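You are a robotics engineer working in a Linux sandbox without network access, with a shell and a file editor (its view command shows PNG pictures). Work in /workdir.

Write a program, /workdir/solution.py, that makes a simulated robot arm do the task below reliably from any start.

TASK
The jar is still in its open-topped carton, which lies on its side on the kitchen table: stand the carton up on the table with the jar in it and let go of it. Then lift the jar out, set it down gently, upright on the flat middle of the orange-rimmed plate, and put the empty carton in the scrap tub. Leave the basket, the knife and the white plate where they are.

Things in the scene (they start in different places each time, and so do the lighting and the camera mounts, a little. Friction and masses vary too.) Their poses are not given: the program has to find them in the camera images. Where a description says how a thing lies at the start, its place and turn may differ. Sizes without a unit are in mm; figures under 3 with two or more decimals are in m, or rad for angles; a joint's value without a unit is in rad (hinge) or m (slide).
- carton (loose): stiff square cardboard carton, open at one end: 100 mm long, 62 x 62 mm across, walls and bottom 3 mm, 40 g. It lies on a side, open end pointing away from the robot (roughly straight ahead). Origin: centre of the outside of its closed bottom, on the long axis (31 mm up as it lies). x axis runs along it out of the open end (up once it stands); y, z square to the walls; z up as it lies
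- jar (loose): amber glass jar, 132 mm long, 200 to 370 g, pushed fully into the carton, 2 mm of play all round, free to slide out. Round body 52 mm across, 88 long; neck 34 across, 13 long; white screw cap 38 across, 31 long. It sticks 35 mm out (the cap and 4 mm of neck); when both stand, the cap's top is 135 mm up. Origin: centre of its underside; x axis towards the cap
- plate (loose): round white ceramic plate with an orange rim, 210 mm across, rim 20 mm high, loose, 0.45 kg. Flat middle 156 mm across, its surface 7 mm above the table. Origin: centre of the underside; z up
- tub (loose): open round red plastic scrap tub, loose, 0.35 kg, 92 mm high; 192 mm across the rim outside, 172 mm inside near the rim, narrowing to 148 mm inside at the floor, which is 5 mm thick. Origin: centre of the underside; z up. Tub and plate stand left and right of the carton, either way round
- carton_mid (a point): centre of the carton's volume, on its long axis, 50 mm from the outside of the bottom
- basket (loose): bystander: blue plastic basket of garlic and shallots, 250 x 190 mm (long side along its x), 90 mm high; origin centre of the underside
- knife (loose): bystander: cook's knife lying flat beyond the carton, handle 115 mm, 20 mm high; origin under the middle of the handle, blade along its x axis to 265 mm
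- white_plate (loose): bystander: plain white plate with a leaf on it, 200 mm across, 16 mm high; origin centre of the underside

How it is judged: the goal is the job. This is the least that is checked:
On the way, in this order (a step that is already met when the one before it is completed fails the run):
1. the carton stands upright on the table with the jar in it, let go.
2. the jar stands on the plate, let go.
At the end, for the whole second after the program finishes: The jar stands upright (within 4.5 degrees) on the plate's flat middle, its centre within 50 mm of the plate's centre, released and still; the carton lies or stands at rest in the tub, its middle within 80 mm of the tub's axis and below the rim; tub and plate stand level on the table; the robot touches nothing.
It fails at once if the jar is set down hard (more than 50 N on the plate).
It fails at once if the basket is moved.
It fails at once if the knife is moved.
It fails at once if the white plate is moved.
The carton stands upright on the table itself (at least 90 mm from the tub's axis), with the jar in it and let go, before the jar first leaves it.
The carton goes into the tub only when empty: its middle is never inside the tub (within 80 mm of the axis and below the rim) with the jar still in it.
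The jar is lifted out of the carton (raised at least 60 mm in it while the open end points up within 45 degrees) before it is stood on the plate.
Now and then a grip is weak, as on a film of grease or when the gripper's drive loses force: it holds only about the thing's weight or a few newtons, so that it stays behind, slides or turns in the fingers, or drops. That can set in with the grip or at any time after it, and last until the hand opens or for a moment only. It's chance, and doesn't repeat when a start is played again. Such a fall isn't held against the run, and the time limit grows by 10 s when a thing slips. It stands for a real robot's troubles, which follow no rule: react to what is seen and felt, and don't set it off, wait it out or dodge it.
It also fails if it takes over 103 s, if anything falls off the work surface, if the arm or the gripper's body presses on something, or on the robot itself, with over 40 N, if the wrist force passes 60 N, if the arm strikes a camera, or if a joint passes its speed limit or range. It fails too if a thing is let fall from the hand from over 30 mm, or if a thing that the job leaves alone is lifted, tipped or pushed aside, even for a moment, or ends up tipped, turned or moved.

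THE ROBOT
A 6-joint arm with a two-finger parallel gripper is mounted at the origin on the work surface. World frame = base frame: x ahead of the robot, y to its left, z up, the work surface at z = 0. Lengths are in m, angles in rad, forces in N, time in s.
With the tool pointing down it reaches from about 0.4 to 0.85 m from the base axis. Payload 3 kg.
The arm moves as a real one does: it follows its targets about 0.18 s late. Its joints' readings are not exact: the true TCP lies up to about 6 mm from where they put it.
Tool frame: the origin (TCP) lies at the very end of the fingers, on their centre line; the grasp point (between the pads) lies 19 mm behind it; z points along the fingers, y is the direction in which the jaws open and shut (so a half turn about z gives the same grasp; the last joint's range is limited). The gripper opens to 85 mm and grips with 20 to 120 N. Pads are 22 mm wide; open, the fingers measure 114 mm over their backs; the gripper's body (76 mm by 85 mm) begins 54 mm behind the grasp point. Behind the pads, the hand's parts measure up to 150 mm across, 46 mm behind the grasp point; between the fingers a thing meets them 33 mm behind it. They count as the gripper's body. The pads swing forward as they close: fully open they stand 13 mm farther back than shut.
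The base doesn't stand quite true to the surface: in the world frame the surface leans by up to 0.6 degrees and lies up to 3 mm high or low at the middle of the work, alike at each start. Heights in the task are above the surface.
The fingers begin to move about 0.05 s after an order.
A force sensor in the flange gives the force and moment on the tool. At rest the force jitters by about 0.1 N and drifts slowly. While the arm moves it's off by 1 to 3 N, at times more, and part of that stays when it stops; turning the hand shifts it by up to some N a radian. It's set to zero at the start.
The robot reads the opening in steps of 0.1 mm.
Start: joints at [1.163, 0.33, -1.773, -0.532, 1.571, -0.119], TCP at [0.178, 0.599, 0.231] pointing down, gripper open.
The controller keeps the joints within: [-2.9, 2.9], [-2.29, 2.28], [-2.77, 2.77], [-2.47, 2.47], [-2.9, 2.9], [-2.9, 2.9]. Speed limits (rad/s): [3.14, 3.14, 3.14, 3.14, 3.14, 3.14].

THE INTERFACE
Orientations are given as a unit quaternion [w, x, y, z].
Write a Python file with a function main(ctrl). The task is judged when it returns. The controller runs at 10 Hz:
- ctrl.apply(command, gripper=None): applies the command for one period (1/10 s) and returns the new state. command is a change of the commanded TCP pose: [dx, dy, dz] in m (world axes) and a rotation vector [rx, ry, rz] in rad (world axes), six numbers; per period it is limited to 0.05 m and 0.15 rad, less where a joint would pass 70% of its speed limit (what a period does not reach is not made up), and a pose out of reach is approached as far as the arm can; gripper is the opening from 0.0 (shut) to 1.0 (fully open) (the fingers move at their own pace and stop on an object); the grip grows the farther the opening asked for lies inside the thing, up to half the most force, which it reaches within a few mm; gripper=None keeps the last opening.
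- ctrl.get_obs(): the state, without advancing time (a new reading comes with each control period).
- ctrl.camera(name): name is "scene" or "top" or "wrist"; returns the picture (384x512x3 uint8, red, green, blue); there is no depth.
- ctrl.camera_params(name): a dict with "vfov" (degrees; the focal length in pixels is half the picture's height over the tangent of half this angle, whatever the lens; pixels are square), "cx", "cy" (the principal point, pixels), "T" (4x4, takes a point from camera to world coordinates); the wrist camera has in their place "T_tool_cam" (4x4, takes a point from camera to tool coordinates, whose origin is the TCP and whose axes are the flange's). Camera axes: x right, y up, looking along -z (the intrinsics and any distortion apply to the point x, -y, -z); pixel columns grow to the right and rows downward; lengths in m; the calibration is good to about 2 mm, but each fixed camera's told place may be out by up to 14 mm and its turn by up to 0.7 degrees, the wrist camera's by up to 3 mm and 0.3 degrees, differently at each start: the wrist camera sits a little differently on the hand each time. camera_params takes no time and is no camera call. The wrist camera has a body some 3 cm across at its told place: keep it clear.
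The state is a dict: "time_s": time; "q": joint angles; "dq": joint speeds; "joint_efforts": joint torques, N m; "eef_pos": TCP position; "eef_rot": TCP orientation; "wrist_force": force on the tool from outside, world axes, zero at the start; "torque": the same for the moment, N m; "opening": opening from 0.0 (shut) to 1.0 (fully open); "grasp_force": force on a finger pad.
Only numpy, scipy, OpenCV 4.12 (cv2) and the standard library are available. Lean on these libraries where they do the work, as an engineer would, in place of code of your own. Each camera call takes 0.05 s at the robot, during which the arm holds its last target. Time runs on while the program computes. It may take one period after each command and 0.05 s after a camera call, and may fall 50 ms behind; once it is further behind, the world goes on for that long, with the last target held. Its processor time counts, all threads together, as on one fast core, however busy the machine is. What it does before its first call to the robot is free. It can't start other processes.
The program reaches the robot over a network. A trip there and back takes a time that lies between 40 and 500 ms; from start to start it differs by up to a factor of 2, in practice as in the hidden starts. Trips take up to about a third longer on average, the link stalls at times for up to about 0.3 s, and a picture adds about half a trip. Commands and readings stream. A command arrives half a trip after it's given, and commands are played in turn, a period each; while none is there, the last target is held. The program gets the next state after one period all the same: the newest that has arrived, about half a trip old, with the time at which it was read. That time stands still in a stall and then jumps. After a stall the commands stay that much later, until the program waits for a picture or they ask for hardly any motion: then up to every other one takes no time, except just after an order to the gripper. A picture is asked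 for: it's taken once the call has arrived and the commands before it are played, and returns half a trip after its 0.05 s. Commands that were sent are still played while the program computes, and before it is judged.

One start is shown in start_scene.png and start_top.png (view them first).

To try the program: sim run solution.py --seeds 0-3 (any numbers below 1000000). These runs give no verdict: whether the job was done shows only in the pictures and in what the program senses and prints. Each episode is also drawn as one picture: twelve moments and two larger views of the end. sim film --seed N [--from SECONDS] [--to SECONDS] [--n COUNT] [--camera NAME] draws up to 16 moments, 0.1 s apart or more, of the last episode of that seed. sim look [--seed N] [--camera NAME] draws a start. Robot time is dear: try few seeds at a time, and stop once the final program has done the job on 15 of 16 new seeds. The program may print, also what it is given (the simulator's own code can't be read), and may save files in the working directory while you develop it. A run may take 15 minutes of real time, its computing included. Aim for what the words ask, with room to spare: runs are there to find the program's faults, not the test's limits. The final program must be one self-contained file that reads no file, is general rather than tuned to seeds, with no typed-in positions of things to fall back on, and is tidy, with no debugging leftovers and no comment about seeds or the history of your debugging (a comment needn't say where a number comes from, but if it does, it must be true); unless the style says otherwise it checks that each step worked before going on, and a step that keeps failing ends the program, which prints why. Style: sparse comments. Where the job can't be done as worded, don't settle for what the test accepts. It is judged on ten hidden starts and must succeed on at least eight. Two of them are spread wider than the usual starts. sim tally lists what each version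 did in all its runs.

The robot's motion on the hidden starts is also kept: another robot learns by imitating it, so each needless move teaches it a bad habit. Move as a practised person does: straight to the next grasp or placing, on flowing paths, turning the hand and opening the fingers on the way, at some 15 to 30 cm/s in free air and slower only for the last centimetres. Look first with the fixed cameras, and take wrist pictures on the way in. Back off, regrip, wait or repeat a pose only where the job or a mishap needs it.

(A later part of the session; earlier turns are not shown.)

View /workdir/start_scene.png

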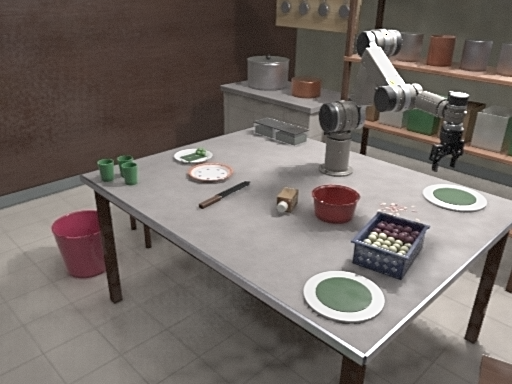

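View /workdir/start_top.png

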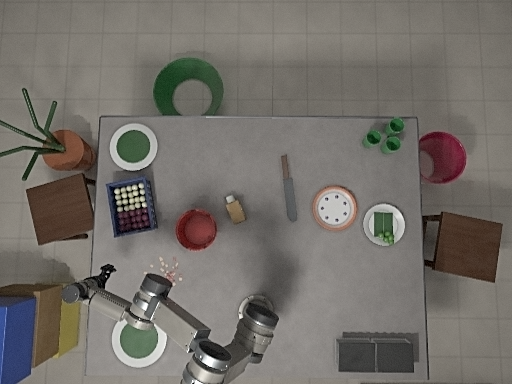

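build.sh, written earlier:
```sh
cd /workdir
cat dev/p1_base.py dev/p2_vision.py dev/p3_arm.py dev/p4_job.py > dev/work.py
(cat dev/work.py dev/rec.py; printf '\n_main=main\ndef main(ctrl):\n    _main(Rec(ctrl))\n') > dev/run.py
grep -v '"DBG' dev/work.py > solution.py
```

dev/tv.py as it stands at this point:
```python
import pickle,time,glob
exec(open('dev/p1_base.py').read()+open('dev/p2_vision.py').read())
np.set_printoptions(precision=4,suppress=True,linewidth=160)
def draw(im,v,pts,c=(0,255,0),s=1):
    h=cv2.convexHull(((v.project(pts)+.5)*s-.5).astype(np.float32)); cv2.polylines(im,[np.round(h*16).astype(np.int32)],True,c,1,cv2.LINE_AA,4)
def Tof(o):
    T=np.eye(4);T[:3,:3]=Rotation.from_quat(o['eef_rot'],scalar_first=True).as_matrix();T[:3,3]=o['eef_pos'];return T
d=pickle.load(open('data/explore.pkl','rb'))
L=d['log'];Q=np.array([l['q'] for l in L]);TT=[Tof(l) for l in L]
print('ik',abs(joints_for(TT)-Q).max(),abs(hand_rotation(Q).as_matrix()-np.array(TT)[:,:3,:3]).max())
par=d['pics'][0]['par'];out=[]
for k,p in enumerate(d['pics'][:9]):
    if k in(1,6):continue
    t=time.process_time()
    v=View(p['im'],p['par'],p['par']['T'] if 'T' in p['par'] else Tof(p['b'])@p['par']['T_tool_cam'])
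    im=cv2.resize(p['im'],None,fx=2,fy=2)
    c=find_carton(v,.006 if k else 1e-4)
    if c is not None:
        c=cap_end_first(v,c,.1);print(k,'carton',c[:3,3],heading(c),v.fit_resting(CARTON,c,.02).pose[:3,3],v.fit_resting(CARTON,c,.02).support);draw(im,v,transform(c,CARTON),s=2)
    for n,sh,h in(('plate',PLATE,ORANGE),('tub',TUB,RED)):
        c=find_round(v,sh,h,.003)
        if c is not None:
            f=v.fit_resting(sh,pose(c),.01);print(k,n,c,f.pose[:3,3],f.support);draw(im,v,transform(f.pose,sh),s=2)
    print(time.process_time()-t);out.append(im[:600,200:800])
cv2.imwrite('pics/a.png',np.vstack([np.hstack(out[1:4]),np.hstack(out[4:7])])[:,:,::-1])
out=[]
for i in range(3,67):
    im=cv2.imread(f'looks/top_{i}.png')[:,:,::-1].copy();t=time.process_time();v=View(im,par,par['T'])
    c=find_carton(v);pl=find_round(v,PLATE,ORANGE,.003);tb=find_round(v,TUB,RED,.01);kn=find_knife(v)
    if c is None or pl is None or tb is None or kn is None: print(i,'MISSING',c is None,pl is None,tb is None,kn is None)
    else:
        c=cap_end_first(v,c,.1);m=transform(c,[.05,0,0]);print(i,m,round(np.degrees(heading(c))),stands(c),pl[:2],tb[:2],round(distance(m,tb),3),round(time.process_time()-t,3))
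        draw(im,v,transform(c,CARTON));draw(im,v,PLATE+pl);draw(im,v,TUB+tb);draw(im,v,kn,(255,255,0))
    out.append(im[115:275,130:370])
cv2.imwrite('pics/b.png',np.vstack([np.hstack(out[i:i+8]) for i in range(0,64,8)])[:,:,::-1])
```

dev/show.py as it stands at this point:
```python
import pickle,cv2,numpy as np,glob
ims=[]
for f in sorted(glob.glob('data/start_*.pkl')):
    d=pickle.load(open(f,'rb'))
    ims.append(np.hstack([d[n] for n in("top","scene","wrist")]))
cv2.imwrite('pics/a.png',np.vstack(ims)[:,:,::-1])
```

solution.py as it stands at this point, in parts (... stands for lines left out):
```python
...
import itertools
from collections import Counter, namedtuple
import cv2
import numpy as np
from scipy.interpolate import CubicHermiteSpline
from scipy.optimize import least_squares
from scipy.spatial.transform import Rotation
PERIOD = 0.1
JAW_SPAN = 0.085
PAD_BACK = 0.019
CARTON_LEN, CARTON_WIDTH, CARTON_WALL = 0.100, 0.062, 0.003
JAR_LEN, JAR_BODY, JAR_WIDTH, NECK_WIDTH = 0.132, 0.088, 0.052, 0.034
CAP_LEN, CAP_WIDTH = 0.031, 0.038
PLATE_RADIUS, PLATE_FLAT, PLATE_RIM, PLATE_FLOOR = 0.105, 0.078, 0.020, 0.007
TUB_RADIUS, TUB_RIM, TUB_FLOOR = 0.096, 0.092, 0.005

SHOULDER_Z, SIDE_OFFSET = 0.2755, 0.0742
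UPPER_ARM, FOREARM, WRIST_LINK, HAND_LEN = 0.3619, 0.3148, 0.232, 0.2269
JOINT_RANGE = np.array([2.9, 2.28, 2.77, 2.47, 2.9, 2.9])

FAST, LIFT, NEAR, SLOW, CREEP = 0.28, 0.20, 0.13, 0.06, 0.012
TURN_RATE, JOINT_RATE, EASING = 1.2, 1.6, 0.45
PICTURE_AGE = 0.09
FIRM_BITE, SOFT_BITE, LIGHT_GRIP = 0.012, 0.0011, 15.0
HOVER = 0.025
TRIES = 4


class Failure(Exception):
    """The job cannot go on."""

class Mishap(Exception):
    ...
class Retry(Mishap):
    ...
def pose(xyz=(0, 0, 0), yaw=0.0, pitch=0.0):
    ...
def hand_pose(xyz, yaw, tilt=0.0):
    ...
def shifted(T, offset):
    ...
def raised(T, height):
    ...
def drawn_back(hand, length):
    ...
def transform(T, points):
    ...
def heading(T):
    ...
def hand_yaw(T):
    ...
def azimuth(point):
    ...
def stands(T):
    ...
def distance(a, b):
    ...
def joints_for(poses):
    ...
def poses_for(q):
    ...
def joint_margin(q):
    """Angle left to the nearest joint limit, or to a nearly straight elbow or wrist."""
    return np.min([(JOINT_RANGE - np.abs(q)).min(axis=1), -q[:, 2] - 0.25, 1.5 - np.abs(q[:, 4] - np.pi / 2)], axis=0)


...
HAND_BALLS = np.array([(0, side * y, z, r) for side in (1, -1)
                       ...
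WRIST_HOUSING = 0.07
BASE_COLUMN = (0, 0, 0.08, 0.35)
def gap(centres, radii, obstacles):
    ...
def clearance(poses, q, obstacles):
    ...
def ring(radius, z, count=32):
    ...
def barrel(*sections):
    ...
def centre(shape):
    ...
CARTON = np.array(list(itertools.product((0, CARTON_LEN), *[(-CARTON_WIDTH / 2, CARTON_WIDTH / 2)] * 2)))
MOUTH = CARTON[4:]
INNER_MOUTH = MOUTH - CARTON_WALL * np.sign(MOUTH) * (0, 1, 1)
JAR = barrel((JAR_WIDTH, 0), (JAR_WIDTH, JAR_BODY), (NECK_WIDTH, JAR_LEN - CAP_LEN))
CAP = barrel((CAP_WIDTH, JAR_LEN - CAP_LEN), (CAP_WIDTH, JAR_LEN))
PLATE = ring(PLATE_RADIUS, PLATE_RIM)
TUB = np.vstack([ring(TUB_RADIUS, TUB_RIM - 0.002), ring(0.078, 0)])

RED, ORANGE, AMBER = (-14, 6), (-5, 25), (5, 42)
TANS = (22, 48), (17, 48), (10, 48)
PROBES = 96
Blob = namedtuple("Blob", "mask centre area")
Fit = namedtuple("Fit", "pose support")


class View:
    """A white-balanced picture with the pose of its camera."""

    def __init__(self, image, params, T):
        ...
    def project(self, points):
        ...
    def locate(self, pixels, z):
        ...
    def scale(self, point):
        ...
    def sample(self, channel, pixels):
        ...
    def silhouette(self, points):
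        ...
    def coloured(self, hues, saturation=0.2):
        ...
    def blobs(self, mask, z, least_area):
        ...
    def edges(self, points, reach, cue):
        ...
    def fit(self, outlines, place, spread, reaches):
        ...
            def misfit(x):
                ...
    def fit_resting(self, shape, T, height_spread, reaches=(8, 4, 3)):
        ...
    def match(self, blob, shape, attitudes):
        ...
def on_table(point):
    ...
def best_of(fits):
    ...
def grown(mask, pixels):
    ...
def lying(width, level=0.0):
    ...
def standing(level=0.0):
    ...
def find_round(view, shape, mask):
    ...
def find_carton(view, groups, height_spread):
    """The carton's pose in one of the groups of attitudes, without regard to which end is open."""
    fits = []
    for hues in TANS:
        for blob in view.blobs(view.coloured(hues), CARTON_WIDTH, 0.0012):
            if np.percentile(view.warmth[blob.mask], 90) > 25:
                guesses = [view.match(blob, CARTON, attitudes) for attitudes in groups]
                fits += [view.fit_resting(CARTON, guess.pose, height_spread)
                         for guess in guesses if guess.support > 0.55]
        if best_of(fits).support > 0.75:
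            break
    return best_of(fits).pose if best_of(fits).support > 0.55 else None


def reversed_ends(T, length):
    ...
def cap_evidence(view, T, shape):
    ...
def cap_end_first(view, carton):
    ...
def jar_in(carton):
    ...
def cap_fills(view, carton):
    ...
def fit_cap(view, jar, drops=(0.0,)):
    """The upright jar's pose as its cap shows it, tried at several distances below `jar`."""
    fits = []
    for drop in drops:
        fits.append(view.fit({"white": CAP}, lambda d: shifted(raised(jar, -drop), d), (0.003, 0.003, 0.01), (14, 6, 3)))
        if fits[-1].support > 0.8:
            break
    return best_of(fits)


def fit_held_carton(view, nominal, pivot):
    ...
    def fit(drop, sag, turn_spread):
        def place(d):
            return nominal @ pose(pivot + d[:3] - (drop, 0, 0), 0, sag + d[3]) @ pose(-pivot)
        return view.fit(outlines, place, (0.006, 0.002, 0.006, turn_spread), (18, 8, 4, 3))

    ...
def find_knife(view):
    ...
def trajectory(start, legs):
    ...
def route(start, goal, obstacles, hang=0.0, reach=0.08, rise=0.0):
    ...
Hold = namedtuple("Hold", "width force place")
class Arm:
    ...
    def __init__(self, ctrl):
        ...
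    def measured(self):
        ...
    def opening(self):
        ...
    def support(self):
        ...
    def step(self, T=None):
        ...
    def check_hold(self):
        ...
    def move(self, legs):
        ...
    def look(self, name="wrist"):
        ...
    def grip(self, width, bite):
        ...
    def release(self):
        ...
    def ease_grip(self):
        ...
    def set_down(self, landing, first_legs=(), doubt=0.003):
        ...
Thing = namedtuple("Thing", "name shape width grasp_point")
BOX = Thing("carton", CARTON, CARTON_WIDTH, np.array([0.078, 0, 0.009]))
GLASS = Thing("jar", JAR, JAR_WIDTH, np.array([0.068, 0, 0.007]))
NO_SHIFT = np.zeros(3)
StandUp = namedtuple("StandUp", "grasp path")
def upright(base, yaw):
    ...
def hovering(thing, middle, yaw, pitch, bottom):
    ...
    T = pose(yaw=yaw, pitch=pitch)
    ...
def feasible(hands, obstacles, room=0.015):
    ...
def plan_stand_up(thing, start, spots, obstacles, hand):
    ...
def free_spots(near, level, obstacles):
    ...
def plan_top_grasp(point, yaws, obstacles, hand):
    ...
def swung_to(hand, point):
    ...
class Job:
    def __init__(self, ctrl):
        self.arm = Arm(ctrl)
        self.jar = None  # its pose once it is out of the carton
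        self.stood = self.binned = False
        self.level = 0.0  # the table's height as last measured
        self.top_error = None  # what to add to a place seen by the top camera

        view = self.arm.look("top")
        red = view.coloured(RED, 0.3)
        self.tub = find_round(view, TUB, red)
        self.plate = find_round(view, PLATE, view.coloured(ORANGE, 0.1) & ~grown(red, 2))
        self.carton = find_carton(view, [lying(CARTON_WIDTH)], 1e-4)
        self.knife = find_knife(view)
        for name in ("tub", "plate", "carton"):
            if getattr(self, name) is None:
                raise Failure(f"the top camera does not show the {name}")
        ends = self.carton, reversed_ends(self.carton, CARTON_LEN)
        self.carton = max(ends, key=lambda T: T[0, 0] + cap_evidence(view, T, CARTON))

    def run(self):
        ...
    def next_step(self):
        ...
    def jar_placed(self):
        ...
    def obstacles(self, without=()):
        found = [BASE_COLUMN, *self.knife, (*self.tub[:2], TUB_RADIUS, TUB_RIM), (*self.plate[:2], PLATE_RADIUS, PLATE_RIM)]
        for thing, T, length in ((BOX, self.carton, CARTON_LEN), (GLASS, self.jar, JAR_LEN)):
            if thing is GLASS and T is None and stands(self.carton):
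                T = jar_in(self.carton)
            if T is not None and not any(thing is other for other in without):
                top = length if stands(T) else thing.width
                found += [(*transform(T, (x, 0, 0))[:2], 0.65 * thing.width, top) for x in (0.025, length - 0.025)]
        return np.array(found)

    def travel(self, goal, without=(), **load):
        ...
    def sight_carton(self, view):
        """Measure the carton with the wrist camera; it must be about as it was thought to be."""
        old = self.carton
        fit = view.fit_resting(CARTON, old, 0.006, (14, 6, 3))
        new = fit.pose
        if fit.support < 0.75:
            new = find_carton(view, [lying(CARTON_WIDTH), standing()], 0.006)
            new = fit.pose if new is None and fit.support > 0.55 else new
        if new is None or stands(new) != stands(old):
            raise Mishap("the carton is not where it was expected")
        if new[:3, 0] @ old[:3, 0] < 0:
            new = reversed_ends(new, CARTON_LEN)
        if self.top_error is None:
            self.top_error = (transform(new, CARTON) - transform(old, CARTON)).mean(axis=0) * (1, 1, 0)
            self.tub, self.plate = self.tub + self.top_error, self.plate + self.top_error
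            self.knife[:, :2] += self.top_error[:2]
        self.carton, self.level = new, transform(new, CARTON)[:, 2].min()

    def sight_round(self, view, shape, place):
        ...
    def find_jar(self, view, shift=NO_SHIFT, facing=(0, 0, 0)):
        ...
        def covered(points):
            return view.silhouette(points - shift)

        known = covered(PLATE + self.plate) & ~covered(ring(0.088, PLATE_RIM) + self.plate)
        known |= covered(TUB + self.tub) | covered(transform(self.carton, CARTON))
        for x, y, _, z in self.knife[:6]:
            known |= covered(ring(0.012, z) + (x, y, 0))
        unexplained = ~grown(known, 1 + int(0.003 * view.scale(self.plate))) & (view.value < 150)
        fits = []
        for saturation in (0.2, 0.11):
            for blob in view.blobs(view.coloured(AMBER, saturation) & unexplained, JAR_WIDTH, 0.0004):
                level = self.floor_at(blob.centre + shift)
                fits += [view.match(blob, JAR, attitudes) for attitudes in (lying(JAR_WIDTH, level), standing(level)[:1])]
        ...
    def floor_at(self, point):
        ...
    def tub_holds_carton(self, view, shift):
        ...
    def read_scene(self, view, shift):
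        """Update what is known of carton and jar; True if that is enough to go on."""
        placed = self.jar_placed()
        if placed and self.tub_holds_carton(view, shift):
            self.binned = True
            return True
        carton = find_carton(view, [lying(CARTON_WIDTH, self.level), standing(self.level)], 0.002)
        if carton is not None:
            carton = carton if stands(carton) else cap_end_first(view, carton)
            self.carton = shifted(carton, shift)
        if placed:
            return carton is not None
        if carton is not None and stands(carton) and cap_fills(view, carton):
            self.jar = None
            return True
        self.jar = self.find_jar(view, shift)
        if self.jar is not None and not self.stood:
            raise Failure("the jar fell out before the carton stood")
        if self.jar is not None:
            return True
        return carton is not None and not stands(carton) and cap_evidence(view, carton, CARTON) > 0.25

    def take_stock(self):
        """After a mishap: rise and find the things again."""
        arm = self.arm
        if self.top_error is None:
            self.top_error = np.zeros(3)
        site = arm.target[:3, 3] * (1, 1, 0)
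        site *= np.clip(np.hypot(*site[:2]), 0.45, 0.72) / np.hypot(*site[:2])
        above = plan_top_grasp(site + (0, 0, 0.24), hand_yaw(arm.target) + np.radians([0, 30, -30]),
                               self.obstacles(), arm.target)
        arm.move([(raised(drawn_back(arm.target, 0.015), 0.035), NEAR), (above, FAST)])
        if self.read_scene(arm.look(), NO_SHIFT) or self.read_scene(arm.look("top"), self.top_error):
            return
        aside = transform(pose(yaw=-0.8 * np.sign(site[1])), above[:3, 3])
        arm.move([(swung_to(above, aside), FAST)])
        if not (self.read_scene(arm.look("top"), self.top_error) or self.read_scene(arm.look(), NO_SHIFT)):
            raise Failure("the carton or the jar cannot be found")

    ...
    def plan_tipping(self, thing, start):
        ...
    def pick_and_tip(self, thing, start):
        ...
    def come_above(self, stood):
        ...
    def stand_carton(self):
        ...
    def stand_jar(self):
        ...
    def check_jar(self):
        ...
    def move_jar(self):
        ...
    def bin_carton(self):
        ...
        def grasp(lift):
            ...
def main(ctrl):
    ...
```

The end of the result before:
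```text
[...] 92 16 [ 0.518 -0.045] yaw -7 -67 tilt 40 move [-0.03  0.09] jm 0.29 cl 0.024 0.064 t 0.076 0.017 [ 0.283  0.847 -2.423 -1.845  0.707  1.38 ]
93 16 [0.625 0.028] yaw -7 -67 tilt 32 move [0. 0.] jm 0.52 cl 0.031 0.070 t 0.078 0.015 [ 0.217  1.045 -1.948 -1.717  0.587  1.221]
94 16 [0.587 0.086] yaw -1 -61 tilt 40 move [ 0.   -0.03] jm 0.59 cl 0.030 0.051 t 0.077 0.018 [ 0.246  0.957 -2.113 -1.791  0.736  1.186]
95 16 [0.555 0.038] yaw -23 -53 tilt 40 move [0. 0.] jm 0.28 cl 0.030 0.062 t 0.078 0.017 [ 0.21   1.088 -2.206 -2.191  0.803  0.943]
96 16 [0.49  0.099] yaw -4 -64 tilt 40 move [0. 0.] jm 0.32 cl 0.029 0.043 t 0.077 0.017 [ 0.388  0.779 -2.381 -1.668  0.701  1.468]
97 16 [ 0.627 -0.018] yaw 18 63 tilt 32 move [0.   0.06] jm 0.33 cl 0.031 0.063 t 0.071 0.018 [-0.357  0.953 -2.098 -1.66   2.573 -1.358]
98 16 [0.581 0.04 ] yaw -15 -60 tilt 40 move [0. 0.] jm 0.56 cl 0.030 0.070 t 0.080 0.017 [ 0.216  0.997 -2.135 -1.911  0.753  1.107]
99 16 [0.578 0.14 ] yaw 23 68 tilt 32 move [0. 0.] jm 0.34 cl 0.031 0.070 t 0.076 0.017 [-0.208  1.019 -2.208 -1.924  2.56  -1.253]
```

```bash
cd /workdir; python3 - <<'E'
exec(open('dev/ed.py').read())
ed('dev/p1_base.py',("""SHOULDER_Z, SIDE_OFFSET =""","""# Link lengths, fitted to the robot's own joint and pose readings.
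SHOULDER_Z, SIDE_OFFSET ="""),
("0.06, 0.012\n","0.06, 0.012  # m/s\n"),("1.2, 1.6, 0.45\n","1.2, 1.6, 0.45  # rad/s, rad/s, s\n"),("PICTURE_AGE = 0.09\n","PICTURE_AGE = 0.09  # s\n"),
("FIRM_BITE, SOFT_BITE, LIGHT_GRIP = 0.012, 0.0011, 15.0\n","FIRM_BITE, SOFT_BITE = 0.012, 0.0011  # how far inside a thing the jaws are sent\nLIGHT_GRIP = 15.0  # N\n"),
("""    return np.min([(JOINT_RANGE - np.abs(q)).min(axis=1), -q[:, 2] - 0.25, 1.5 - np.abs(q[:, 4] - np.pi / 2)], axis=0)""","""    elbow, wrist = -q[:, 2] - 0.25, 1.5 - np.abs(q[:, 4] - np.pi / 2)
    return np.min([(JOINT_RANGE - np.abs(q)).min(axis=1), elbow, wrist], axis=0)"""))
ed('dev/p2_vision.py',("RED, ORANGE, AMBER =","# Hue ranges in degrees.\nRED, ORANGE, AMBER ="),
('Fit = namedtuple("Fit", "pose support")','Fit = namedtuple("Fit", "pose support")  # support: the share of the model that the picture confirms'),
("    return best_of(fits).pose if best_of(fits).support > 0.55 else None\n","    return best_of(fit for fit in fits if fit.support > 0.55)\n"),
("The carton's pose in one of","The carton's fit in one of"),
("""        return view.fit(outlines, place,""","""
        return view.fit(outlines, place,"""),
("""        fits.append(view.fit({"white": CAP}, lambda d: shifted(raised(jar, -drop), d), (0.003, 0.003, 0.01), (14, 6, 3)))""","""        start = raised(jar, -drop)
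        fits.append(view.fit({"white": CAP}, lambda d: shifted(start, d), (0.003, 0.003, 0.01), (14, 6, 3)))"""))
ed('dev/p4_job.py',("[lying(CARTON_WIDTH)], 1e-4)","[lying(CARTON_WIDTH)], 1e-4).pose"),("standing(self.level)], 0.002)","standing(self.level)], 0.002).pose"),
("""        new = fit.pose
        if fit.support < 0.75:
            new = find_carton(view, [lying(CARTON_WIDTH), standing()], 0.006)
            new = fit.pose if new is None and fit.support > 0.55 else new
        if new is None or stands(new) != stands(old):""","""        if fit.support < 0.75:
            fit = best_of([fit, find_carton(view, [lying(CARTON_WIDTH), standing()], 0.006)])
        new = fit.pose
        if fit.support < 0.55 or stands(new) != stands(old):"""),
("""        found = [BASE_COLUMN, *self.knife, (*self.tub[:2], TUB_RADIUS, TUB_RIM), (*self.plate[:2], PLATE_RADIUS, PLATE_RIM)]""","""        found = [BASE_COLUMN, *self.knife,
                 (*self.tub[:2], TUB_RADIUS, TUB_RIM), (*self.plate[:2], PLATE_RADIUS, PLATE_RIM)]"""),
("fits += [view.match(blob, JAR, attitudes) for attitudes in (lying(JAR_WIDTH, level), standing(level)[:1])]","fits += [view.match(blob, JAR, lying(JAR_WIDTH, level)), view.match(blob, JAR, standing(level)[:1])]"),
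("self.top_error = np.zeros(3)","self.top_error = NO_SHIFT"))
E
sh dev/build.sh; awk 'length>120{print FILENAME": "FNR}' solution.py; grep -n DBG solution.py; sed -n 335,690p solution.py
```

```bash
cd /workdir; sim run solution.py --seeds 200-207
```

```text

def grown(mask, pixels):
    return cv2.dilate(mask.view(np.uint8), np.ones((2 * pixels + 1,) * 2, np.uint8)).view(bool)


def lying(width, level=0.0):
    return [pose((0, 0, level + width / 2), yaw) for yaw in np.radians(np.arange(-90, 90, 15))]


def standing(level=0.0):
    return [pose((0, 0, level), yaw, -np.pi / 2) for yaw in np.radians(np.arange(-45, 45, 15))]


def find_round(view, shape, mask):
    guesses = [view.match(blob, shape, [pose()]) for blob in view.blobs(mask, shape[0, 2], 0.002)]
    best = best_of(view.fit_resting(shape, guess.pose, 1e-4) for guess in guesses if guess.support > 0.5)
    return best.pose[:3, 3] if best.support > 0.5 else None


def find_carton(view, groups, height_spread):
    """The carton's fit in one of the groups of attitudes, without regard to which end is open."""
    fits = []
    for hues in TANS:
        for blob in view.blobs(view.coloured(hues), CARTON_WIDTH, 0.0012):
            if np.percentile(view.warmth[blob.mask], 90) > 25:
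                guesses = [view.match(blob, CARTON, attitudes) for attitudes in groups]
                fits += [view.fit_resting(CARTON, guess.pose, height_spread)
                         for guess in guesses if guess.support > 0.55]
        if best_of(fits).support > 0.75:
            break
    return best_of(fit for fit in fits if fit.support > 0.55)


def reversed_ends(T, length):
    return T @ pose((length, 0, 0), np.pi)


def cap_evidence(view, T, shape):
    """How much of the place where the cap belongs is white, or is glass that slid out of the carton."""
    body, cap = view.silhouette(transform(T, shape)), view.silhouette(transform(T, CAP))
    size = int(0.02 * view.scale(T[:3, 3]))
    around = grown(cap, size) & ~cap & ~body & (view.value > 70) & (view.saturation < 0.15)
    cap &= ~grown(body, 2)
    if not cap.any() or not around.any():
        return 0.0
    white = (view.value[cap] > 1.15 * np.median(view.value[around])) & (view.saturation[cap] < 0.2)
    return np.mean(white | (view.coloured(AMBER)[cap] & (shape is CARTON)))


def cap_end_first(view, carton):
    return max((carton, reversed_ends(carton, CARTON_LEN)), key=lambda T: cap_evidence(view, T, CARTON))


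def jar_in(carton):
    return carton @ pose((CARTON_WALL, 0, 0))


def cap_fills(view, carton):
    """Whether the mouth of the standing carton shows the white cap."""
    mouth = view.silhouette(transform(jar_in(carton), CAP)) & view.silhouette(transform(carton, CARTON))
    return mouth.any() and np.mean(view.saturation[mouth] < 0.17) > 0.45


def fit_cap(view, jar, drops=(0.0,)):
    """The upright jar's pose as its cap shows it, tried at several distances below `jar`."""
    fits = []
    for drop in drops:
        start = raised(jar, -drop)
        fits.append(view.fit({"white": CAP}, lambda d: shifted(start, d), (0.003, 0.003, 0.01), (14, 6, 3)))
        if fits[-1].support > 0.8:
            break
    return best_of(fits)


def fit_held_carton(view, nominal, pivot):
    """The carton's pose in the hand. It is taken to have turned about `pivot` only if that fits clearly better."""
    sees_mouth = transform(np.linalg.inv(nominal), view.T[:3, 3])[0] > CARTON_LEN
    outlines = {"warm": MOUTH, "dark": INNER_MOUTH} if sees_mouth else {"warm": CARTON}

    def fit(drop, sag, turn_spread):
        def place(d):
            return nominal @ pose(pivot + d[:3] - (drop, 0, 0), 0, sag + d[3]) @ pose(-pivot)

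        return view.fit(outlines, place, (0.006, 0.002, 0.006, turn_spread), (18, 8, 4, 3))

    straight = fit(0.003, 0, 1e-4)
    if straight.support > 0.39:
        return straight
    turned = best_of(fit(drop, sag, 0.2) for drop in (0.003, 0.015) for sag in (0, 0.3, 0.6))
    return turned if turned.support > straight.support + 0.1 else straight


def find_knife(view):
    """Obstacles along the knife: a brown handle in line with a bluish blade."""
    along = np.linspace(-0.05, 0.25, 16)
    angle = np.radians(np.arange(0, 360, 1.5))
    axes = np.column_stack([np.cos(angle), np.sin(angle), 0 * angle])
    best, best_score = None, 1.0
    for blob in view.blobs(view.coloured(ORANGE, 0.1), 0.02, 0.0008):
        if blob.area > 0.008:
            continue
        lines = blob.centre * (1, 1, 0.5) + along[:, None] * axes[:, None]
        warmth = np.nan_to_num(view.sample(view.warmth, view.project(lines)))
        scores = np.minimum(np.clip(-warmth[:, along > 0.08], -10, 15).mean(axis=1),
                            np.clip(warmth[:, along < 0.045], 0, 25).mean(axis=1))
        if scores.max() > best_score:
            best, best_score = lines[scores.argmax()], scores.max()
    if best is None:
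        return np.empty((0, 4))
    return np.column_stack([best[:, :2], np.where(along[:, None] < 0.06, (0.018, 0.02), (0.028, 0.006))])


# ---------------------------------------------------------------- motion

def trajectory(start, legs):
    """One pose per period along the legs (pose, speed), with eased ends and rounded corners."""
    poses = np.array([start] + [T for T, _ in legs])
    knots = np.hstack([poses[:, :3, 3], joints_for(poses)])
    change = np.diff(knots, axis=0)
    turns = Rotation.from_matrix(poses[:, :3, :3])
    durations = np.max([np.linalg.norm(change[:, :3], axis=1) / [speed for _, speed in legs],
                        (turns[1:] * turns[:-1].inv()).magnitude() / TURN_RATE,
                        np.abs(change[:, 3:]).max(axis=1) / JOINT_RATE], axis=0)
    times = np.append(0, np.cumsum(durations + 1e-6))
    delays, weights = np.linspace(0, EASING, 21), np.hanning(21) / np.hanning(21).sum()
    end = times[-1] + 0.9 * EASING
    ticks = np.linspace(0.1 * EASING, end, int(np.ceil((end - 0.1 * EASING) / PERIOD - 0.3)) + 1)[1:]
    samples = np.column_stack([np.interp(ticks[:, None] - delays, times, k) @ weights for k in knots.T])
    path = poses_for(samples[:, 3:])
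    path[:, :3, 3] = samples[:, :3]
    return path


def route(start, goal, obstacles, hang=0.0, reach=0.08, rise=0.0):
    """Legs to the goal that keep a load hanging `hang` below the fingertips clear of the obstacles."""
    share = np.linspace(0, 1, 25)
    line = start[:3, 3] + share[:, None] * (goal[:3, 3] - start[:3, 3])
    near = np.linalg.norm(line[:, None, :2] - obstacles[:, :2], axis=2) < obstacles[:, 2] + reach
    needed = np.where(near, obstacles[:, 3] + 0.042 + hang, 0).max(axis=1)
    needed[0] = max(needed[0], start[2, 3] + rise)
    low = np.flatnonzero(needed > line[:, 2] + 0.004)
    # Keep the corners of a string pulled taut over the heights that are needed.
    corners = [(0.0, start[2, 3])]
    for s, z in [*zip(share[low], needed[low]), (1.0, goal[2, 3])]:
        while len(corners) > 1:
            (s0, z0), (s1, z1) = corners[-2:]
            if (z1 - z0) * (s - s0) > (z - z0) * (s1 - s0):
                break
            corners.pop()
        corners.append((s, z))
    first, last = joints_for([start, goal])
    legs = []
    for s, z in corners[1:-1]:
        via = poses_for(first + s * (last - first))[0]
        via[:3, 3] = *(start[:2, 3] + s * (goal[:2, 3] - start[:2, 3])), z
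        legs.append((via, FAST if s else LIFT))
    return legs + [(goal, FAST)]


Hold = namedtuple("Hold", "width force place")


class Arm:
    """Streams commands and watches what the hand holds."""

    def __init__(self, ctrl):
        self.ctrl = ctrl
        self.state = ctrl.get_obs()
        self.target = self.pictured = self.measured
        self.jaws = JAW_SPAN
        self.hold, self.lifting, self.eased_at = None, False, None

    @property
    def measured(self):
        return poses_for(self.state["q"])[0]

    @property
    def opening(self):
        return self.state["opening"] * JAW_SPAN

    @property
    def support(self):
        return self.state["wrist_force"][2]

    def step(self, T=None):
        T = self.target if T is None else T
        if self.lifting and np.linalg.norm(T[:3, 3] - self.hold.place) > 0.018:
            self.jaws, self.lifting = self.hold.width - FIRM_BITE, False
        turn = Rotation.from_matrix(T[:3, :3] @ self.target[:3, :3].T).as_rotvec()
        self.state = self.ctrl.apply(np.append(T[:3, 3] - self.target[:3, 3], turn), self.jaws / JAW_SPAN)
        self.target = T
        self.check_hold()

    def check_hold(self):
        if self.hold and self.opening < self.hold.width - 0.006:
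            on_the_spot = distance(self.target[:3, 3], self.hold.place) < 0.015
            raise (Retry if on_the_spot else Mishap)("it slipped out of the fingers")
        if self.hold and self.eased_at and self.state["grasp_force"] < 0.5:
            raise Mishap("it slipped while being set down")
        if self.lifting and self.state["grasp_force"] < 0.5 * self.hold.force:
            raise Retry("the grip went weak")

    def move(self, legs):
        for T in trajectory(self.target, legs):
            self.step(T)

    def look(self, name="wrist"):
        before = self.state
        image, params = self.ctrl.camera(name), self.ctrl.camera_params(name)
        self.state = self.ctrl.get_obs()
        self.check_hold()
        if name != "wrist":
            return View(image, params, params["T"])
        # The arm is still settling, and the picture is a little older than the reading.
        times, q, dq = ([state[key] for state in (before, self.state)] for key in ("time_s", "q", "dq"))
        taken = times[1] - PICTURE_AGE
        self.pictured = poses_for(CubicHermiteSpline(times, q, dq)(taken) if taken > times[0] else q[1])[0]
        return View(image, params, self.pictured @ params["T_tool_cam"])

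    def grip(self, width, bite):
        """Close on a thing and return the hand's pose. The grip becomes firm as the thing lifts off.

        A firm grip on the resting carton would wedge it against the table, hence the soft bite.
        """
        self.jaws = width - bite
        for count in range(16):
            self.step(drawn_back(self.target, 0.001 if count < 3 else 0))
            force = self.state["grasp_force"]
            if force > (35 if bite == FIRM_BITE else 10) and abs(self.opening - width) < 0.005:
                self.hold = Hold(self.opening, min(force, 60 if bite == FIRM_BITE else 16), self.target[:3, 3])
                self.lifting, self.eased_at = True, None
                return self.measured
            if self.opening < self.jaws + 0.0005:
                self.jaws -= 0.0003
        raise Retry(f"no grip ({self.opening * 1000:.0f} mm, {force:.0f} N)")

    def release(self):
        self.jaws, self.hold, self.lifting = JAW_SPAN, None, False
        self.step()
        self.step()

    def ease_grip(self):
        """Work towards a grip light enough to slide if the load lands early."""
        force, now = self.state["grasp_force"], self.state["time_s"]
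        if self.eased_at is None:
            if force > 50:
                self.jaws, self.eased_at = self.opening + 0.0004, now
        elif force < 50 and now > self.eased_at + 0.28:
            self.jaws, self.eased_at = self.jaws + min(1.3e-5 * (force - LIGHT_GRIP), 0.0003), now

    def set_down(self, landing, first_legs=(), doubt=0.003):
        """Lower the load to `doubt` above its landing, creep on until the wrist feels it land, and let go."""
        free = self.support
        legs = [*first_legs, (raised(landing, doubt + 0.001), SLOW), (raised(landing, doubt - 0.004), CREEP)]
        for T in trajectory(self.target, legs):
            above = T[2, 3] - landing[2, 3]
            if above < doubt - 0.001 or (above < 0.02 and self.support > free + 9):
                break
            if above < 0.04:
                self.ease_grip()
            self.step(T)
        least = self.support
        for _ in range(70):
            height = self.measured[2, 3]
            least = min(least, self.support)
            if self.support > min(least + 3, free + 7) or height < landing[2, 3] - 0.012:
                break
            # The arm is stiff and the link is late: never ask for much more than is reached.
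            lowered = min(self.target[2, 3], max(self.target[2, 3] - CREEP * PERIOD, height - 0.0045))
            self.ease_grip()
            self.step(raised(self.target, lowered - self.target[2, 3]))
        self.jaws, self.hold = self.opening + 0.016, None
        self.step(raised(self.target, self.measured[2, 3] - self.target[2, 3]))
        self.step()


# ---------------------------------------------------------------- planning

Thing = namedtuple("Thing", "name shape width grasp_point")
BOX = Thing("carton", CARTON, CARTON_WIDTH, np.array([0.078, 0, 0.009]))
GLASS = Thing("jar", JAR, JAR_WIDTH, np.array([0.068, 0, 0.007]))
NO_SHIFT = np.zeros(3)
StandUp = namedtuple("StandUp", "grasp path")


def upright(base, yaw):
    return pose(base, yaw, -np.pi / 2)


def hovering(thing, middle, yaw, pitch, bottom):
    """The thing's pose with its middle over `middle` and its lowest point at the height `bottom`."""
    T = pose(yaw=yaw, pitch=pitch)
    offset = middle - transform(T, centre(thing.shape))
    return shifted(T, (*offset[:2], bottom - transform(T, thing.shape)[:, 2].min()))


def feasible(hands, obstacles, room=0.015):
    q = joints_for(hands)
    smooth = np.abs(np.diff(q, axis=0)).max(initial=0) < 1
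    return smooth and joint_margin(q).min() > 0.1 and clearance(hands, q, obstacles).min() > room


def plan_stand_up(thing, start, spots, obstacles, hand):
    """The cheapest way to tip a lying thing upright onto one of the spots (x, y, z, cost).

    Tipped straight away from the base, the long wrist link would come down on the table.
    So the hand starts out leaning towards the cap and also turns about the vertical as it tips.
    """
    now = joints_for(hand)[0]
    options = []
    for tilt, flip in itertools.product(np.radians((40, 32, 24, 17)), (0, np.pi)):
        grasp = hand_pose(thing.grasp_point, 0, tilt) @ pose((0, 0, PAD_BACK), flip)
        entry = [drawn_back(start @ grasp, back) for back in (0.11, 0.05, 0.02, 0)]
        q = joints_for(entry)
        if joint_margin(q).min() < 0.1:
            continue
        cramped = max(0.005 - clearance(entry, q, obstacles).min(), 0)
        entry_cost = 0.1 * np.abs(q[0] - now).max() - 0.2 * tilt + 0.1 * (tilt < 0.3) + 10 * cramped
        for turn in np.radians(np.arange(-135, 136, 15)):
            ends = np.tile(upright((0, 0, 0), heading(start) + turn) @ grasp, (len(spots), 1, 1))
            ends[:, :3, 3] += spots[:, :3]
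            for spot in spots[joint_margin(joints_for(ends)) > 0.2]:
                options.append((entry_cost + spot[3] + 0.06 * abs(turn), grasp, turn, spot[:3]))
    options.sort(key=lambda option: option[0])

    middle = transform(start, centre(thing.shape))
    level = middle[2] - thing.width / 2
    for _, grasp, turn, spot in options:
        if not feasible([upright(spot, heading(start) + turn) @ grasp], obstacles, 0.025):
            continue
        path = [hovering(thing, middle + s * (spot - middle), heading(start) + s * turn, -s * np.pi / 2,
                         level + s * (spot[2] - level) + HOVER) for s in np.linspace(0, 1, 9)]
        outline = np.array([transform(T, np.vstack([thing.shape, CAP[-16::4]])) for T in path[1:]])
        if feasible(np.array(path[2:]) @ grasp, obstacles, 0.005) and gap(outline, 0, obstacles).min() > 0:
            return StandUp(grasp, path)
    raise Failure(f"the arm cannot stand the {thing.name} up from where it lies")


def free_spots(near, level, obstacles):
    """Places on the table around `near`, costed by distance and by what a toppling load could hit."""
    offsets = np.array(list(itertools.product(np.linspace(-0.15, 0.15, 11), repeat=2)))
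    spots = np.column_stack([near[:2] + offsets, np.zeros(len(offsets))])
    room = gap(spots, 0, obstacles)
    cost = np.hypot(*offsets.T) + 1.5 * np.maximum(0.14 - room, 0)
    keep = (room > 0.06) & on_table(spots) & (np.hypot(*spots[:, :2].T) > 0.44)
    spots = np.column_stack([spots[:, :2], np.full(len(spots), level), cost])[keep]
    return spots[np.argsort(spots[:, 3])[:50]]


def plan_top_grasp(point, yaws, obstacles, hand):
    """The upright hand at `point` with the yaw that is clear and nearest to the present one."""
    hands = np.array([hand_pose(point, yaw) for yaw in yaws])
    q = joints_for(hands)
    cost = np.abs(q[:, 5] - joints_for(hand)[0, 5]) + 200 * np.maximum(0.012 - clearance(hands, q, obstacles), 0)
    cost[joint_margin(q) < 0.05] = np.inf
    if np.isinf(cost.min()):
```

```text
seed 200: ran (29.28 s, 0.06 s of it while the program computed)
  peaks (forces smoothed over 0.04 s; joint_speed as a share of its limit): {'wrist_N': 25.26, 'joint_speed': 0.51}
  printed:
    done: the jar is on the plate and the carton is in the tub
seed 201: ran (29.0 s, 0.06 s of it while the program computed)
  peaks (forces smoothed over 0.04 s; joint_speed as a share of its limit): {'wrist_N': 21.12, 'joint_speed': 0.52}
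  printed:
    done: the jar is on the plate and the carton is in the tub
seed 202: ran (28.37 s, 0.08 s of it while the program computed)
  peaks (forces smoothed over 0.04 s; joint_speed as a share of its limit): {'wrist_N': 23.98, 'joint_speed': 0.52}
  printed:
    done: the jar is on the plate and the carton is in the tub
seed 203: ran (28.62 s, 0.07 s of it while the program computed)
  peaks (forces smoothed over 0.04 s; joint_speed as a share of its limit): {'wrist_N': 33.37, 'joint_speed': 0.51}
  printed:
    done: the jar is on the plate and the carton is in the tub
seed 204: ran (29.66 s, 0.06 s of it while the program computed)
  peaks (forces smoothed over 0.04 s; joint_speed as a share of its limit): {'wrist_N': 30.67, 'joint_speed': 0.49}
  printed:
    done: the jar is on the plate and the carton is in the tub
seed 205: ran (28.4 s, 0.07 s of it while the program computed)
  peaks (forces smoothed over 0.04 s; joint_speed as a share of its limit): {'wrist_N': 21.16, 'joint_speed': 0.51}
  printed:
    done: the jar is on the plate and the carton is in the tub
seed 206: ran (28.49 s, 0.17 s of it while the program computed)
  peaks (forces smoothed over 0.04 s; joint_speed as a share of its limit): {'wrist_N': 30.18, 'joint_speed': 0.52}
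  printed:
    done: the jar is on the plate and the carton is in the tub
seed 207: ran (29.94 s, 0.06 s of it while the program computed)
  peaks (forces smoothed over 0.04 s; joint_speed as a share of its limit): {'wrist_N': 28.43, 'joint_speed': 0.49}
  printed:
    move_jar: it slipped out of the fingers
    done: the jar is on the plate and the carton is in the tub
seed 200 drawn, picture: /workdir/pics/film_42_200.png
seed 201 drawn, picture: /workdir/pics/film_42_201.png
seed 202 drawn, picture: /workdir/pics/film_42_202.png
seed 203 drawn, picture: /workdir/pics/film_42_203.png
seed 204 drawn, picture: /workdir/pics/film_42_204.png
seed 205 drawn, picture: /workdir/pics/film_42_205.png
seed 206 drawn, picture: /workdir/pics/film_42_206.png
seed 207 drawn, picture: /workdir/pics/film_42_207.png
8 run
```

```bash
cd /workdir; sim run solution.py --seeds 208-215 | grep -v -e drawn -e printed; for s in $(seq 200 215); do f=$(sim look --seed $s --camera top | awk '{print $2}'); mv $f looks/top_$s.png; done; python3 - <<'E'
import cv2,numpy as np,glob
A=[];B=[]
for s in range(200,216):
    f=cv2.imread(glob.glob(f'pics/film_*_{s}.png')[0]);end=cv2.resize(f[675:,600:],(512,384),interpolation=cv2.INTER_AREA);st=cv2.imread(f'looks/top_{s}.png')
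    g=lambda x:cv2.cvtColor(x,cv2.COLOR_BGR2GRAY)
    ov=np.dstack([g(end),g(end),g(st)])[115:275,85:430]
    A.append(cv2.resize(ov,None,fx=1.4,fy=1.4))
    sc=cv2.resize(f[450+40:450+170,900+90:900+280],(329,225),interpolation=cv2.INTER_CUBIC);w=cv2.resize(f[675:,:600],(300,225))[:,50:220]
    im=np.hstack([sc,w]);cv2.putText(im,str(s),(3,18),0,.6,(0,255,255),2);B.append(im)
cv2.imwrite('pics/a.png',np.vstack([np.hstack(A[i:i+4]) for i in range(0,16,4)]))
cv2.imwrite('pics/b.png',np.vstack([np.hstack(B[i:i+4]) for i in range(0,16,4)]))
E
```

View /workdir/pics/a.png

View /workdir/pics/b.png

```text
seed 208: ran (27.42 s, 0.12 s of it while the program computed)
  peaks (forces smoothed over 0.04 s; joint_speed as a share of its limit): {'wrist_N': 19.51, 'joint_speed': 0.51}
    done: the jar is on the plate and the carton is in the tub
seed 209: ran (27.84 s, 0.11 s of it while the program computed)
  peaks (forces smoothed over 0.04 s; joint_speed as a share of its limit): {'wrist_N': 19.75, 'joint_speed': 0.49}
    done: the jar is on the plate and the carton is in the tub
seed 210: ran (29.69 s, 0.06 s of it while the program computed)
  peaks (forces smoothed over 0.04 s; joint_speed as a share of its limit): {'wrist_N': 28.37, 'joint_speed': 0.49}
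    done: the jar is on the plate and the carton is in the tub
seed 211: ran (27.22 s, 0.07 s of it while the program computed)
  peaks (forces smoothed over 0.04 s; joint_speed as a share of its limit): {'wrist_N': 26.34, 'joint_speed': 0.53}
    done: the jar is on the plate and the carton is in the tub
seed 212: ran (27.68 s, 0.05 s of it while the program computed)
  peaks (forces smoothed over 0.04 s; joint_speed as a share of its limit): {'wrist_N': 21.91, 'joint_speed': 0.52}
    done: the jar is on the plate and the carton is in the tub
seed 213: ran (28.05 s, 0.05 s of it while the program computed)
  peaks (forces smoothed over 0.04 s; joint_speed as a share of its limit): {'wrist_N': 27.49, 'joint_speed': 0.52}
    done: the jar is on the plate and the carton is in the tub
seed 214: ran (29.26 s, 0.12 s of it while the program computed)
  peaks (forces smoothed over 0.04 s; joint_speed as a share of its limit): {'wrist_N': 27.58, 'joint_speed': 0.56}
    done: the jar is on the plate and the carton is in the tub
seed 215: ran (28.53 s, 0.1 s of it while the program computed)
  peaks (forces smoothed over 0.04 s; joint_speed as a share of its limit): {'wrist_N': 19.44, 'joint_speed': 0.52}
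    done: the jar is on the plate and the carton is in the tub
8 run
```

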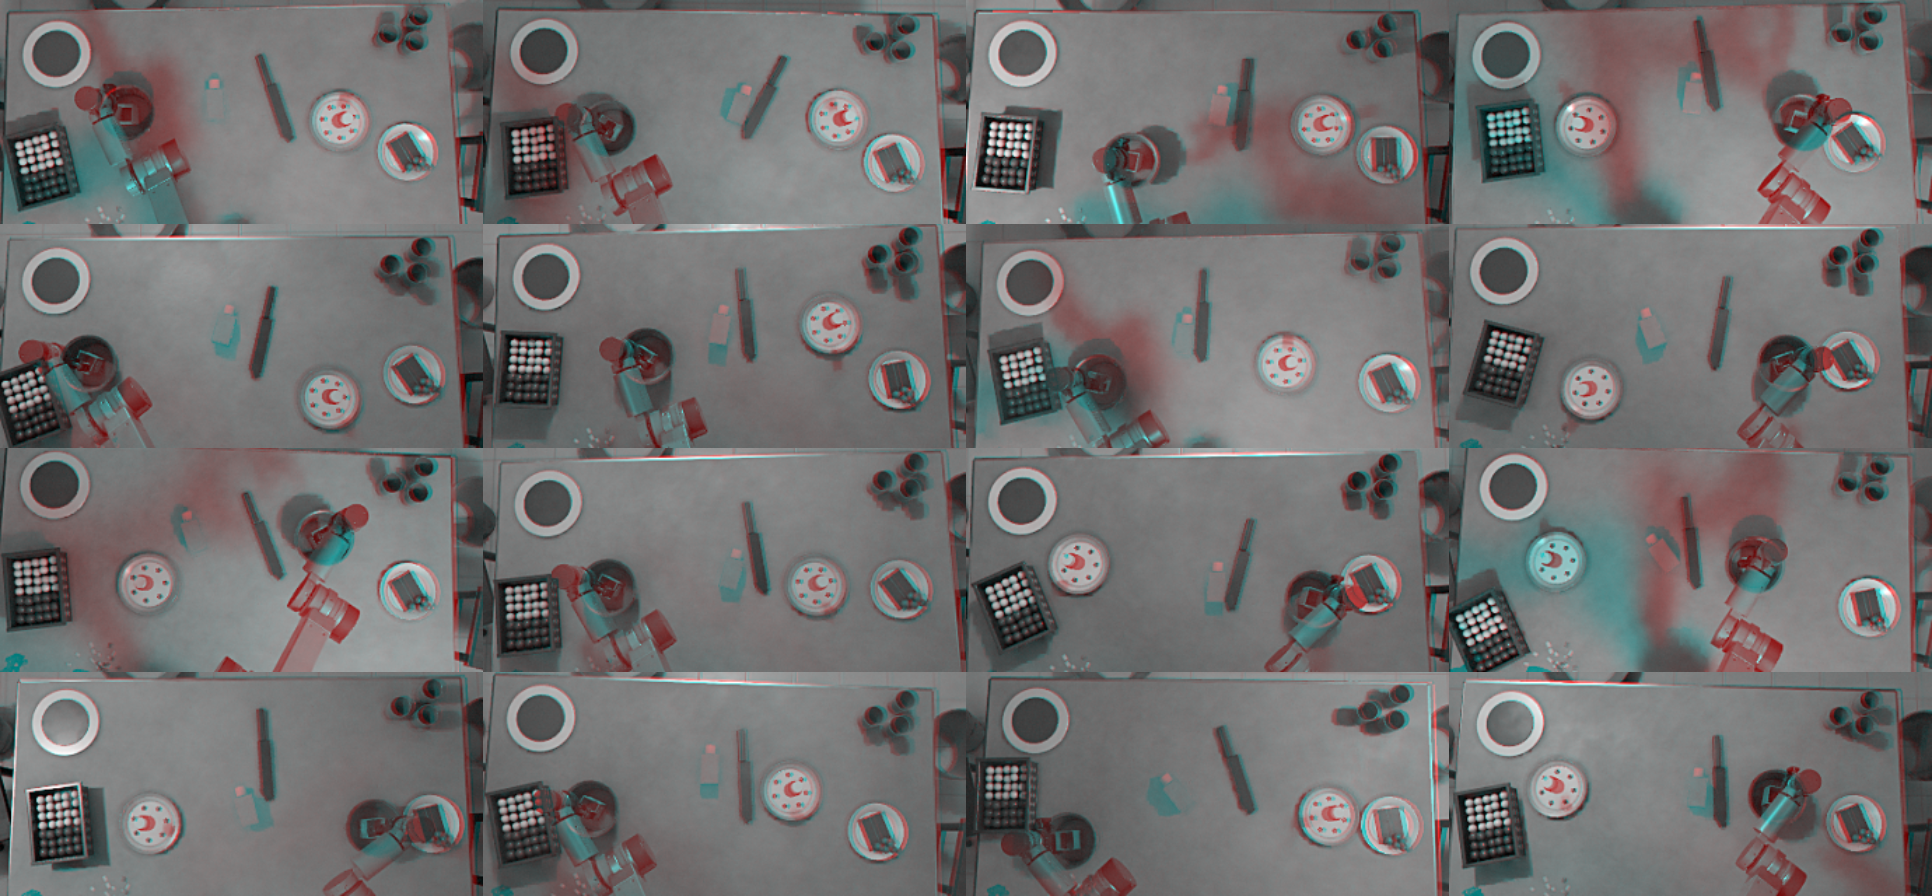

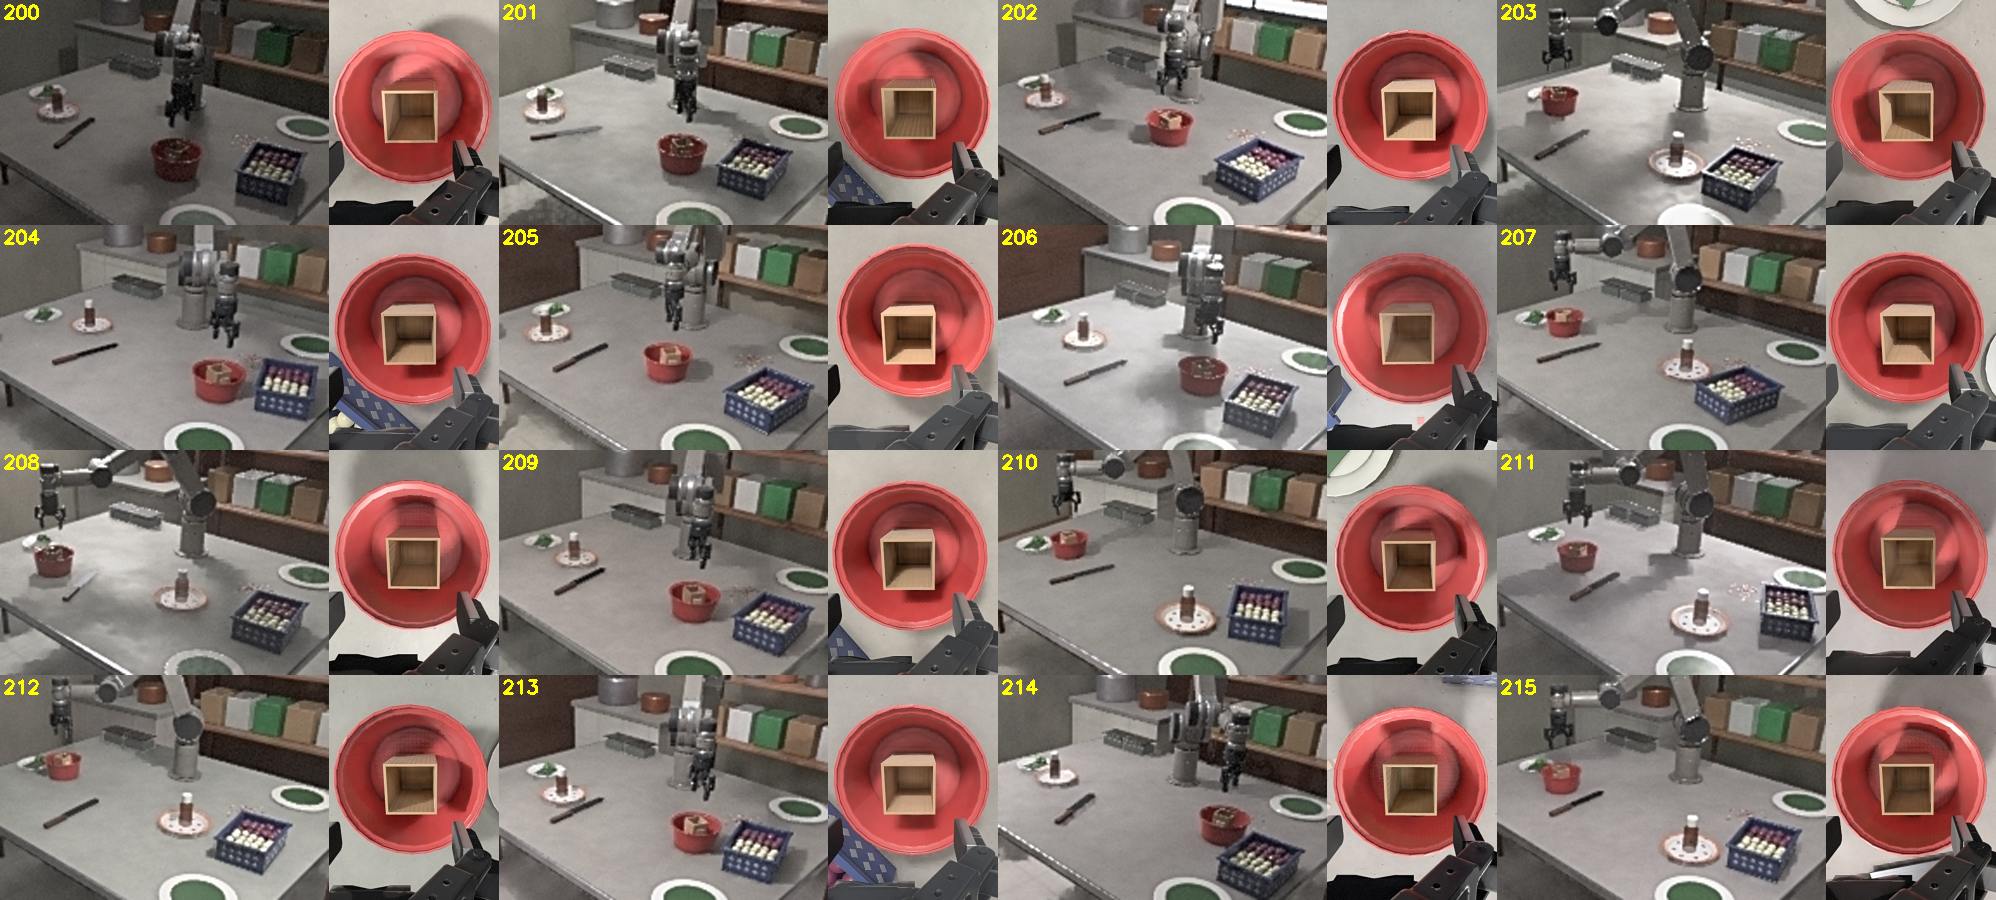

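```bash
cd /workdir && sim tally | tail -40; wc -l solution.py; grep -n "DBG\|open(" solution.py | head
```

```text
versions 1-8: 15 runs
version 9, dev/run.py: 3 runs, on seeds 15,60,64; peak wrist force 27 N, highest fall 0 mm, largest shift of a thing to be left alone 5 mm
version 10, dev/inj.py: 1 runs, on seeds 4; peak wrist force 60 N, highest fall 13 mm, largest shift of a thing to be left alone 0 mm
version 11, dev/inj.py: 1 runs, on seeds 9; peak wrist force 23 N, highest fall 71 mm, largest shift of a thing to be left alone 0 mm
version 12, dev/inj.py: 1 runs, on seeds 4; peak wrist force 10 N, highest fall 93 mm, largest shift of a thing to be left alone 0 mm
version 13, dev/inj.py: 2 runs, on seeds 21,23; peak wrist force 22 N, highest fall 66 mm, largest shift of a thing to be left alone 53 mm
version 14, dev/inj.py: 1 runs, on seeds 5; peak wrist force 10 N, highest fall 75 mm, largest shift of a thing to be left alone 50 mm
version 15, dev/inj.py: 1 runs, on seeds 8; peak wrist force 15 N, highest fall 76 mm, largest shift of a thing to be left alone 0 mm
version 16, dev/inj.py: 1 runs, on seeds 12; peak wrist force 12 N, highest fall 54 mm, largest shift of a thing to be left alone 0 mm
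version 17, dev/inj.py: 1 runs, on seeds 12; peak wrist force 12 N, highest fall 31 mm, largest shift of a thing to be left alone 0 mm
version 18, dev/inj.py: 1 runs, on seeds 13; peak wrist force 18 N, highest fall 82 mm, largest shift of a thing to be left alone 0 mm
version 19, dev/run.py: 6 runs, on seeds 100-105; peak wrist force 24 N, highest fall 1 mm, largest shift of a thing to be left alone 0 mm
version 20, solution.py as it stands: 16 runs, on seeds 200-215; peak wrist force 33 N, highest fall 2 mm, largest shift of a thing to be left alone 0 mm
1006 solution.py
```

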